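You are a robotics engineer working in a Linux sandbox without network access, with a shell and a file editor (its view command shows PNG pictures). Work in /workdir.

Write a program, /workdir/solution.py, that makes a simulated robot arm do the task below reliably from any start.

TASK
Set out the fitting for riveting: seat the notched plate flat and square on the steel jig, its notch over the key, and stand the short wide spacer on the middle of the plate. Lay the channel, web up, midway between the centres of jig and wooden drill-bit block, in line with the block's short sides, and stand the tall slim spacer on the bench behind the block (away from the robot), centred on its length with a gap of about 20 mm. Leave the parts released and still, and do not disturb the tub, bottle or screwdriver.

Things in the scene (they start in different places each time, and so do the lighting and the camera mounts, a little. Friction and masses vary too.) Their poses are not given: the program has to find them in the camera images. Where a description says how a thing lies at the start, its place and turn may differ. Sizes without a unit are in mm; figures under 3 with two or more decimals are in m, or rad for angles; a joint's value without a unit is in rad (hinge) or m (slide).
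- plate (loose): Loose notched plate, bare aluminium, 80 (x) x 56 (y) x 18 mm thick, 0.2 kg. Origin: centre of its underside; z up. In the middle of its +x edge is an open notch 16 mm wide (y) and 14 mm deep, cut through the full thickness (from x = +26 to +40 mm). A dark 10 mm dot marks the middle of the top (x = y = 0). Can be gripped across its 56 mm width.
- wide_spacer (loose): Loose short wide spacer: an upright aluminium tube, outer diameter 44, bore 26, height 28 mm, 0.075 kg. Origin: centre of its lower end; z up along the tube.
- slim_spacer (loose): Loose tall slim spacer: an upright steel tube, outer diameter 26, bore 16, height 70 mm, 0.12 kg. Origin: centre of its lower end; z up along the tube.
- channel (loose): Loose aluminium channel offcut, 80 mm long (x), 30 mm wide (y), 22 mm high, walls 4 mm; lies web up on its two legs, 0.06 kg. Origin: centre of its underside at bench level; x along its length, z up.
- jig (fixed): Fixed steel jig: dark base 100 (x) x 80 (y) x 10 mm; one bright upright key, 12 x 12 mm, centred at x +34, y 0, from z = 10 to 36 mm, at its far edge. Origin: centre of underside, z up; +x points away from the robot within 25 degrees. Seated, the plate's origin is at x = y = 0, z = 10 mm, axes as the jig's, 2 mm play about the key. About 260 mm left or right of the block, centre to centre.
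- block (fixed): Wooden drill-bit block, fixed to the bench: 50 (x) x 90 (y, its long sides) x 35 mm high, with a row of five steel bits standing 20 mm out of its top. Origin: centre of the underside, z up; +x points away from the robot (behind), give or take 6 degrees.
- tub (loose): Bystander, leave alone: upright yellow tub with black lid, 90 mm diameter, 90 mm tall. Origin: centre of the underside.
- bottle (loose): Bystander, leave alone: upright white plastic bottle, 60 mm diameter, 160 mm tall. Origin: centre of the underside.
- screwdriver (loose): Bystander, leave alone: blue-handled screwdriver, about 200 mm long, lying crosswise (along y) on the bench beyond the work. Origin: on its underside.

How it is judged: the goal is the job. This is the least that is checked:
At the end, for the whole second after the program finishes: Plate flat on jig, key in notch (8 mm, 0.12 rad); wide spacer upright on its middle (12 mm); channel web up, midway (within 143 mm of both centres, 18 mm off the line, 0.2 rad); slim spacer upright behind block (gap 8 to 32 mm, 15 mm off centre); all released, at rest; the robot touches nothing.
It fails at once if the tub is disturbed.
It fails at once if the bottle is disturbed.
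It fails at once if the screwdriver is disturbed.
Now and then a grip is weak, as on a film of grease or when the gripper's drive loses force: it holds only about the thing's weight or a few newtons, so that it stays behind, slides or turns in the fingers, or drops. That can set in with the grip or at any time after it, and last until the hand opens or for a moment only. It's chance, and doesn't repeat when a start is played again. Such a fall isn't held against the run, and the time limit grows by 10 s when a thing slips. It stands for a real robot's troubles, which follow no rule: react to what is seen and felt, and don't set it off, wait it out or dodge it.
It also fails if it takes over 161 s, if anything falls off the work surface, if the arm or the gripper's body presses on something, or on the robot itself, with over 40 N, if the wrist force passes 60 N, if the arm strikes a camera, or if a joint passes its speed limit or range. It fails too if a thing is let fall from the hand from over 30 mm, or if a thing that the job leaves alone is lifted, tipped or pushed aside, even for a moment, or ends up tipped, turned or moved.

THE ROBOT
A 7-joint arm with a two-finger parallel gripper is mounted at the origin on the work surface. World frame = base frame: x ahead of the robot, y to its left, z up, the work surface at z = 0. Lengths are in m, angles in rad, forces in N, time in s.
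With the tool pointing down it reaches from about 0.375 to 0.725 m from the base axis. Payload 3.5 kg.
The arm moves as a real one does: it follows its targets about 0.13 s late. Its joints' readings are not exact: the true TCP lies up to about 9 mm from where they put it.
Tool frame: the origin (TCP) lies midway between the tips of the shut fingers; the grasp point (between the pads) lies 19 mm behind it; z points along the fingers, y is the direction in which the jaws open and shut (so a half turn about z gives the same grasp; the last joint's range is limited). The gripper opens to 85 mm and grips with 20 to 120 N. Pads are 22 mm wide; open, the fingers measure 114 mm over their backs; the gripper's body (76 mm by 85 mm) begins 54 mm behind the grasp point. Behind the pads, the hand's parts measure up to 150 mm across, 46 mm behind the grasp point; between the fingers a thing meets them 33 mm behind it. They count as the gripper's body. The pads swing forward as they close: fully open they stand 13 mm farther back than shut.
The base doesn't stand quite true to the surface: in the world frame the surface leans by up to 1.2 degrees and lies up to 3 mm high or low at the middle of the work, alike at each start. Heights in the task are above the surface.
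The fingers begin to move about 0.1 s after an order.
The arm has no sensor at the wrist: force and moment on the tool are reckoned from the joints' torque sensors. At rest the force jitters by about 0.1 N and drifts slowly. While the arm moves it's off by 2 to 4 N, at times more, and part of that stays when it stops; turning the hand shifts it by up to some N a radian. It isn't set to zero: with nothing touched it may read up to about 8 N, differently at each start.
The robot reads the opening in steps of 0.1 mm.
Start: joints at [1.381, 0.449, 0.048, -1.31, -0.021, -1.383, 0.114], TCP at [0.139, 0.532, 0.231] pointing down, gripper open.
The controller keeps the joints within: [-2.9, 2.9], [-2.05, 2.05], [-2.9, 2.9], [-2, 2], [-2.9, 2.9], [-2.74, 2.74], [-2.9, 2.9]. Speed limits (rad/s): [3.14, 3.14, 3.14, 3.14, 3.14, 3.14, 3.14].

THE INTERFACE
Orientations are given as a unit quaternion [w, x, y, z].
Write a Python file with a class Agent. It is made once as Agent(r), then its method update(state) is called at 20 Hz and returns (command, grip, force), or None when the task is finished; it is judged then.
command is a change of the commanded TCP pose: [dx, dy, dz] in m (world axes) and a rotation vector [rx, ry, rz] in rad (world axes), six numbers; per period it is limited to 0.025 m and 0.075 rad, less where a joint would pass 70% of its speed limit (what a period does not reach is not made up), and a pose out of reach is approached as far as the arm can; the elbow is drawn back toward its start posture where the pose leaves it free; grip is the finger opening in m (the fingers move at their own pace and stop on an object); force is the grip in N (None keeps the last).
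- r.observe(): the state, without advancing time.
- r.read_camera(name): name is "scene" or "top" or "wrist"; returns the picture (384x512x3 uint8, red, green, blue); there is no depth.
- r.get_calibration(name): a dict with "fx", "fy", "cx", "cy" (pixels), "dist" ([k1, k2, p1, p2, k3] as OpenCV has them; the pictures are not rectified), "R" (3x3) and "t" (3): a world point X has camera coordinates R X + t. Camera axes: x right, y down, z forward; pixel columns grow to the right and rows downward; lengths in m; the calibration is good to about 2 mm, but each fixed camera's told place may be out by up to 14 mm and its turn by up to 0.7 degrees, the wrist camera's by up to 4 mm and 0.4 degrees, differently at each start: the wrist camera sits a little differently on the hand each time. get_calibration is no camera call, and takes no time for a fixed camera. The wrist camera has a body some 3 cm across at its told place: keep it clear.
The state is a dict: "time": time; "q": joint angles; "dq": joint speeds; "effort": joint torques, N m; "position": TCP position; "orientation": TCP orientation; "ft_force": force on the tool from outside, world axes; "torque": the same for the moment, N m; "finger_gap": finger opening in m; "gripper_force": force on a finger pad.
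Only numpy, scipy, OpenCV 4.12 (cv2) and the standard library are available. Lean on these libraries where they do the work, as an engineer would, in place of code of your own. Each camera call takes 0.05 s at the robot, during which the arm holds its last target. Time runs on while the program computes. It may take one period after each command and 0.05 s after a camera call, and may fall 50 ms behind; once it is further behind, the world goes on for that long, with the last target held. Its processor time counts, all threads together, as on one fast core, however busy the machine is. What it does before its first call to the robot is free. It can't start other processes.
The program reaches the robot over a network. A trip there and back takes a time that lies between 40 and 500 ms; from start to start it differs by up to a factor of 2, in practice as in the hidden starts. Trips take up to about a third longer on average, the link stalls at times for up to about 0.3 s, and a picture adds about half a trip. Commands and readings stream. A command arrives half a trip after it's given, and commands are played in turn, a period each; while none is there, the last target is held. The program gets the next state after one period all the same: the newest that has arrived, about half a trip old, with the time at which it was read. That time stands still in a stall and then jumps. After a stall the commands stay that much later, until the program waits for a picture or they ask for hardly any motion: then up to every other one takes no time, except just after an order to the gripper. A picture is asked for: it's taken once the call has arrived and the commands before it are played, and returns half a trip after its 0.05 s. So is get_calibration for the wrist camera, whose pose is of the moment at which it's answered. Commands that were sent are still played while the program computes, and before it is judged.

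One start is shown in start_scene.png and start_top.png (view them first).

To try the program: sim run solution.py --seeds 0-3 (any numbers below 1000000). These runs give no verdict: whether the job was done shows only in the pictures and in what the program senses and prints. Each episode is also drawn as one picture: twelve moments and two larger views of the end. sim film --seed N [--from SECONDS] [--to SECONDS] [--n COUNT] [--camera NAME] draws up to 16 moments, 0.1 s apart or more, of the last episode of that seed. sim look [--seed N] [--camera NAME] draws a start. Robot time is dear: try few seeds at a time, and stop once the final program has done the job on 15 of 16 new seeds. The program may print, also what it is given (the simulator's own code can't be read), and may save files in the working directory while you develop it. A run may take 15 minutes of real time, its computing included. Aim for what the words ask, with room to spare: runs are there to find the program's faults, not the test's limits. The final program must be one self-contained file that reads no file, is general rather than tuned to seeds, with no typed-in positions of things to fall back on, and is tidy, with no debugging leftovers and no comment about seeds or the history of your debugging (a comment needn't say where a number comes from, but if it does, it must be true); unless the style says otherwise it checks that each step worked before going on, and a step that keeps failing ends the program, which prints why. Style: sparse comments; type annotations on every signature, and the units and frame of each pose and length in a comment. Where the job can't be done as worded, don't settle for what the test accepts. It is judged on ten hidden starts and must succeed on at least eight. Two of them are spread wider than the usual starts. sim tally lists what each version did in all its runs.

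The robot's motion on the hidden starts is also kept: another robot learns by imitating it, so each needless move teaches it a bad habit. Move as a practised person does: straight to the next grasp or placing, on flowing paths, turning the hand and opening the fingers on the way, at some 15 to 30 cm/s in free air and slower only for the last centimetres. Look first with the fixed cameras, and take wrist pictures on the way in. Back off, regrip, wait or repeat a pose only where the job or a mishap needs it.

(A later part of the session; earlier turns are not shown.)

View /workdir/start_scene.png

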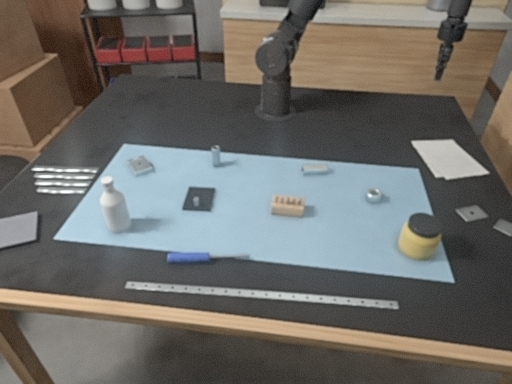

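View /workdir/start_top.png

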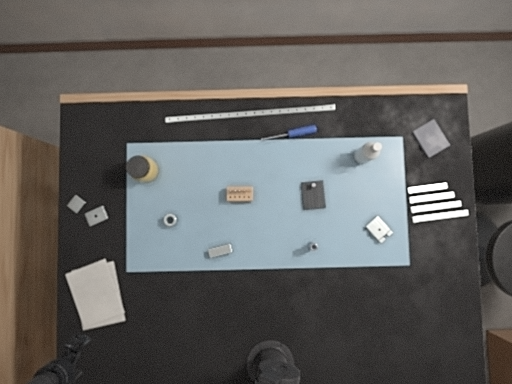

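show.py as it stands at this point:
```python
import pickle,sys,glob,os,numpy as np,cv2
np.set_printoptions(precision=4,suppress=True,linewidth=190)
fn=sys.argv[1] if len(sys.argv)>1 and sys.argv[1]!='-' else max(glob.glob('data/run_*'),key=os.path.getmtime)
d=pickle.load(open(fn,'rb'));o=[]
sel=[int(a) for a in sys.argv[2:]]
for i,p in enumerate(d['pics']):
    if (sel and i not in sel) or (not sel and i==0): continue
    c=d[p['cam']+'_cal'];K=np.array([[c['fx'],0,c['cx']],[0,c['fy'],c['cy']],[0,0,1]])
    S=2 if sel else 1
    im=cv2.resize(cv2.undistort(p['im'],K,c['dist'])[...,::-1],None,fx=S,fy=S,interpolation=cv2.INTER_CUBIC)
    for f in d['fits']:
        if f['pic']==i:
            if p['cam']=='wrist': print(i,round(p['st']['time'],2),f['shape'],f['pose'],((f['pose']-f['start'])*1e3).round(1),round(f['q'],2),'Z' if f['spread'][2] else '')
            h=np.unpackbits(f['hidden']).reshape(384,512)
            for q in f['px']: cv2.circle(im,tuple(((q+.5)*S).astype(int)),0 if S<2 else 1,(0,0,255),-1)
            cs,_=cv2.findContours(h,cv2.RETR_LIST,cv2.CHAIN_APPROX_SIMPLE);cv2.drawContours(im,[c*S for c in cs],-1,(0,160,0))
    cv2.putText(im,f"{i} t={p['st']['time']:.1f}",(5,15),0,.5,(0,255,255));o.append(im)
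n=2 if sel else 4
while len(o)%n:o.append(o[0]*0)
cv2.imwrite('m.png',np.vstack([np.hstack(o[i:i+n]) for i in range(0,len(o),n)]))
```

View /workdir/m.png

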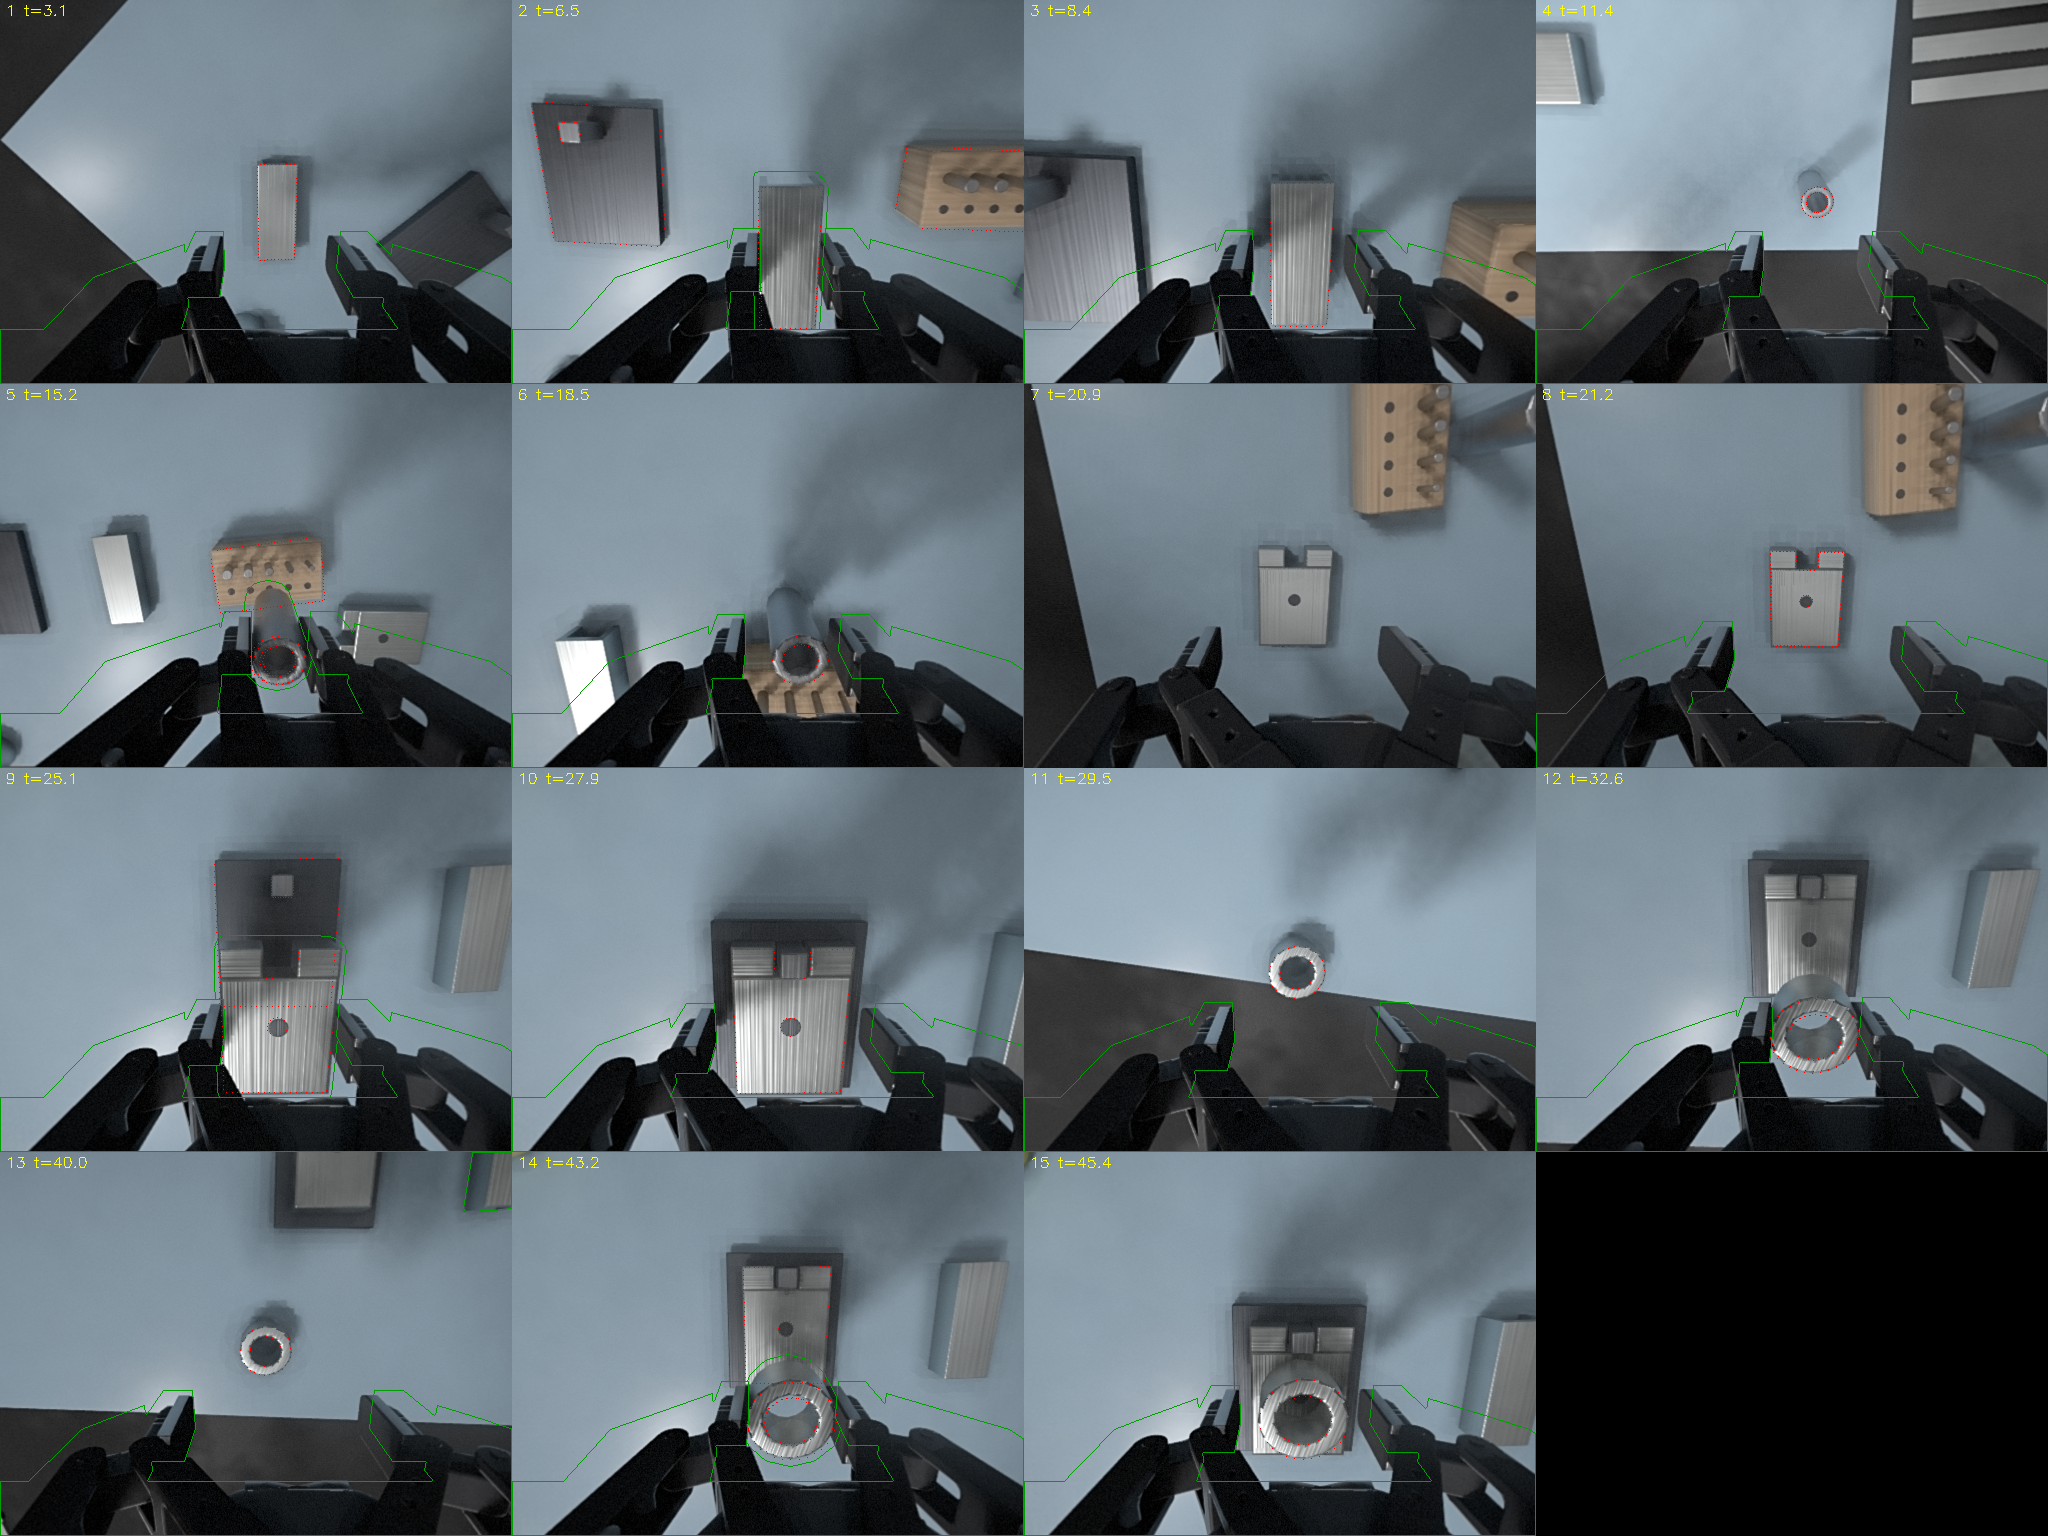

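```bash
cd /workdir; cat > lg.py <<'E'
import pickle,sys,glob,os,numpy as np
fn=sys.argv[1] if sys.argv[1]!='-' else max(glob.glob('data/run_*'),key=os.path.getmtime)
d=pickle.load(open(fn,'rb'))
for st,g,o,t in d['log']:
    if float(sys.argv[2])<=st['time']<=float(sys.argv[3]): print(round(st['time'],2),(g[:3]*1e3).round(1),(st['position']*1e3).round(1),st['ft_force'].round(1),round(o,3),round(st['finger_gap'],4),round(st['gripper_force'],1),np.abs(st['dq']).max().round(3),round(t*1e3))
E
python3 lg.py - 7.1 8.5;  python3 lg.py - 16.6 18.3; python3 show.py - 2 5 12 6 >/dev/null
```

View /workdir/m.png

```text
7.11 [565.9  64.9  15.6] [564.1  65.2  44.6] [-4.3 -1.9 -1.4] 0.0 0.0294 23.5 0.182 0
7.17 [565.9  64.9  11.5] [565.5  63.2  39.2] [-3.5 -3.5 -3.9] 0.0 0.0294 23.5 0.15 0
7.21 [565.9  64.9   8.1] [565.9  63.2  35.7] [-5.1 -3.6 -0.3] 0.0 0.0294 23.4 0.128 0
7.27 [565.9  64.9   5.8] [566.8  64.   30.7] [-3.8 -3.6 -1.2] 0.0 0.0298 9.0 0.213 0
7.32 [565.9  64.9   4.5] [567.1  64.3  25.9] [-3.8 -2.7 -0.2] 0.0 0.0298 6.6 0.2 0
7.37 [565.9  64.9   3.9] [566.9  64.4  21.1] [-2.8 -3.6  0. ] 0.0 0.0298 5.9 0.185 0
7.42 [565.9  64.9   3.8] [566.6  64.5  16.5] [-5.7 -2.6 -2.4] 0.0 0.0293 29.8 0.168 0
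7.46 [565.9  64.9   3.8] [566.3  64.6  13.1] [-4.6 -2.7 -2.5] 0.0 0.0293 29.8 0.15 1
7.52 [565.9  64.9   3.8] [566.1  64.7   9.2] [-4.5 -2.7 -0.1] 0.0 0.0293 29.8 0.112 0
7.56 [565.9  64.9   3.8] [566.   64.7   7.2] [-3.3 -3.4 -1.5] 0.0 0.0293 29.8 0.083 0
7.62 [565.9  64.9   3.2] [565.9  64.8   5.4] [-3.6 -2.  -2.9] 0.0 0.0293 29.8 0.05 0
7.65 [565.9  64.9   2.6] [566.   64.8   4.9] [-2.2 -3.8 -2. ] 0.0 0.0293 29.8 0.049 0
7.72 [565.9  64.9   2. ] [566.   64.8   4.3] [-2.3 -2.8 -0.8] 0.0 0.0293 29.8 0.045 0
7.76 [565.9  64.9   1.6] [565.9  64.8   4. ] [-1.9 -2.9  0.4] 0.0 0.0293 29.8 0.042 0
7.81 [565.9  64.9   4.1] [565.9  64.8   3.8] [-2.6 -2.4  5.4] 0.0 0.0293 30.5 0.052 0
7.86 [565.9  64.9   4.1] [565.9  64.8   3.7] [-3.  -2.9 10.5] 0.05 0.0293 31.1 0.048 0
7.92 [565.9  64.9   4.1] [565.9  64.8   3.7] [-6.1 -3.5 18.9] 0.05 0.0293 32.1 0.046 0
7.97 [565.9  64.9   4.1] [565.9  64.8   3.6] [-7.  -4.6 24.5] 0.05 0.0293 32.7 0.041 0
8.02 [565.9  64.9   4.1] [565.9  64.8   3.6] [-6.6 -4.7 22.8] 0.05 0.0293 32.6 0.039 0
8.06 [565.9  64.9   4.1] [565.9  64.8   3.7] [-5.1 -4.1 15.1] 0.05 0.0293 31.6 0.046 0
8.12 [565.9  64.9   4.1] [565.9  64.8   3.6] [-2.9 -3.5  2.2] 0.05 0.0306 0.0 0.048 0
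8.16 [565.3  64.6   3.5] [565.6  64.9   2.9] [-2.  -1.6 -0.5] 0.05 0.0365 0.0 0.045 46
8.46 [565.3  64.6   4.5] [565.4  64.7   3.5] [-4.6 -2.3 -1.1] 0.05 0.05 0.0 0.015 0
16.63 [630.7 -59.2  41.7] [631.3 -59.1  66.6] [-4.  -1.4 -2.6] 0.0 0.0262 23.2 0.193 0
16.69 [630.7 -59.2  40.4] [631.1 -59.7  61. ] [-3.2 -3.8 -2.2] 0.0 0.0262 23.2 0.192 0
16.74 [630.7 -59.2  39.8] [630.9 -60.2  56.2] [-3.5 -2.6 -2.5] 0.0 0.0262 23.2 0.184 0
16.78 [630.7 -59.2  39.7] [630.8 -60.3  52.5] [-3.6 -5.3 -2.2] 0.0 0.0262 23.2 0.169 0
16.84 [630.7 -59.2  39.7] [630.7 -60.1  47.7] [-3.1 -0.8 -2. ] 0.0 0.0262 23.2 0.143 0
16.88 [630.7 -59.2  39.7] [630.7 -59.9  44.9] [-3.6 -3.8 -2.9] 0.0 0.0262 23.2 0.114 0
16.93 [630.7 -59.2  39.7] [630.6 -59.7  42.4] [-4.6 -2.  -2.1] 0.0 0.0262 23.2 0.077 0
16.99 [630.7 -59.2  39.1] [630.7 -59.6  40.7] [-4.4 -3.7 -1.9] 0.0 0.0262 23.2 0.045 0
17.03 [630.7 -59.2  38.5] [630.7 -59.6  40.1] [-3.3 -3.4 -1.3] 0.0 0.0262 23.2 0.026 0
17.09 [630.7 -59.2  37.9] [630.8 -59.5  39.8] [-3.8 -3.1 -1.9] 0.0 0.0262 23.2 0.01 0
17.13 [630.7 -59.2  37.3] [630.9 -59.5  39.7] [-4.1 -2.3 -1.4] 0.0 0.0262 23.2 0.01 1
17.19 [630.7 -59.2  37.3] [631.  -59.5  39.7] [-3.9 -1.5 -1.6] 0.0 0.0262 23.2 0.006 0
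17.23 [630.7 -59.2  37.1] [631.  -59.6  39.5] [-4.  -1.6 -1.4] 0.0 0.0262 23.2 0.012 0
17.28 [630.7 -59.2  36.7] [631.  -59.6  39.1] [-3.9 -2.8 -0.8] 0.0 0.0262 23.2 0.019 0
17.33 [630.7 -59.2  36.1] [630.9 -59.6  38.5] [-3.5 -2.6 -3. ] 0.0 0.0262 23.2 0.02 0
17.39 [630.7 -59.2  35.5] [630.9 -59.6  37.8] [-3.  -2.9 -2.7] 0.0 0.0262 23.2 0.011 0
17.44 [630.7 -59.2  35. ] [630.8 -59.6  37.4] [-3.4 -2.8 -2.5] 0.0 0.0262 23.2 0.011 0
17.49 [630.7 -59.2  34.8] [630.9 -59.6  37.2] [-3.2 -2.7 -1.9] 0.0 0.0262 23.2 0.01 0
17.53 [630.7 -59.2  34.5] [630.9 -59.5  36.9] [-3.4 -2.8 -2.2] 0.0 0.0262 23.2 0.016 1
17.58 [630.7 -59.2  34.1] [630.9 -59.5  36.5] [-3.1 -2.2 -2. ] 0.0 0.0262 23.2 0.018 0
17.63 [630.7 -59.2  33.6] [630.9 -59.5  36. ] [-3.9 -2.  -2.5] 0.0 0.0262 23.2 0.022 0
17.68 [630.7 -59.2  33. ] [630.8 -59.4  35.4] [-3.9 -2.4 -3.6] 0.0 0.0262 23.2 0.019 0
17.74 [630.7 -59.2  32.5] [630.8 -59.4  34.9] [-3.8 -0.9 -2.8] 0.0 0.0262 23.2 0.014 0
17.79 [630.7 -59.2  32.3] [630.8 -59.4  34.7] [-3.7 -0.3  0.6] 0.0 0.0262 23.1 0.008 1
17.84 [630.7 -59.2  32.2] [630.8 -59.5  34.6] [-3.6 -0.2  3.1] 0.0 0.0262 23.1 0.005 0
17.89 [630.7 -59.2  34.8] [630.9 -59.5  34.5] [-3.6 -0.2  5.6] 0.0 0.0262 23.0 0.003 0
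17.93 [630.7 -59.2  34.8] [630.9 -59.6  34.5] [-4.3 -0.2  8.4] 0.046 0.0262 22.9 0.007 0
17.99 [630.7 -59.2  34.8] [630.9 -59.6  34.4] [-4.7 -0.6 10.7] 0.046 0.0262 22.9 0.01 0
18.02 [630.7 -59.2  34.8] [630.9 -59.6  34.4] [-4.7 -0.7 11.5] 0.046 0.0262 23.0 0.009 0
18.08 [630.7 -59.2  34.8] [630.9 -59.6  34.3] [-4.6 -0.9 11.6] 0.046 0.0262 23.0 0.002 0
18.13 [630.7 -59.2  34.8] [630.9 -59.6  34.3] [-4.4 -1.  11.7] 0.046 0.0262 22.9 0.005 0
18.18 [630.7 -59.2  34.8] [630.8 -59.5  34.3] [-3.9 -1.9  4.9] 0.046 0.0267 10.6 0.027 1
18.24 [630.  -59.2  34.1] [630.4 -59.4  33.9] [-3.8 -3.5  0. ] 0.046 0.0344 0.0 0.044 36
```

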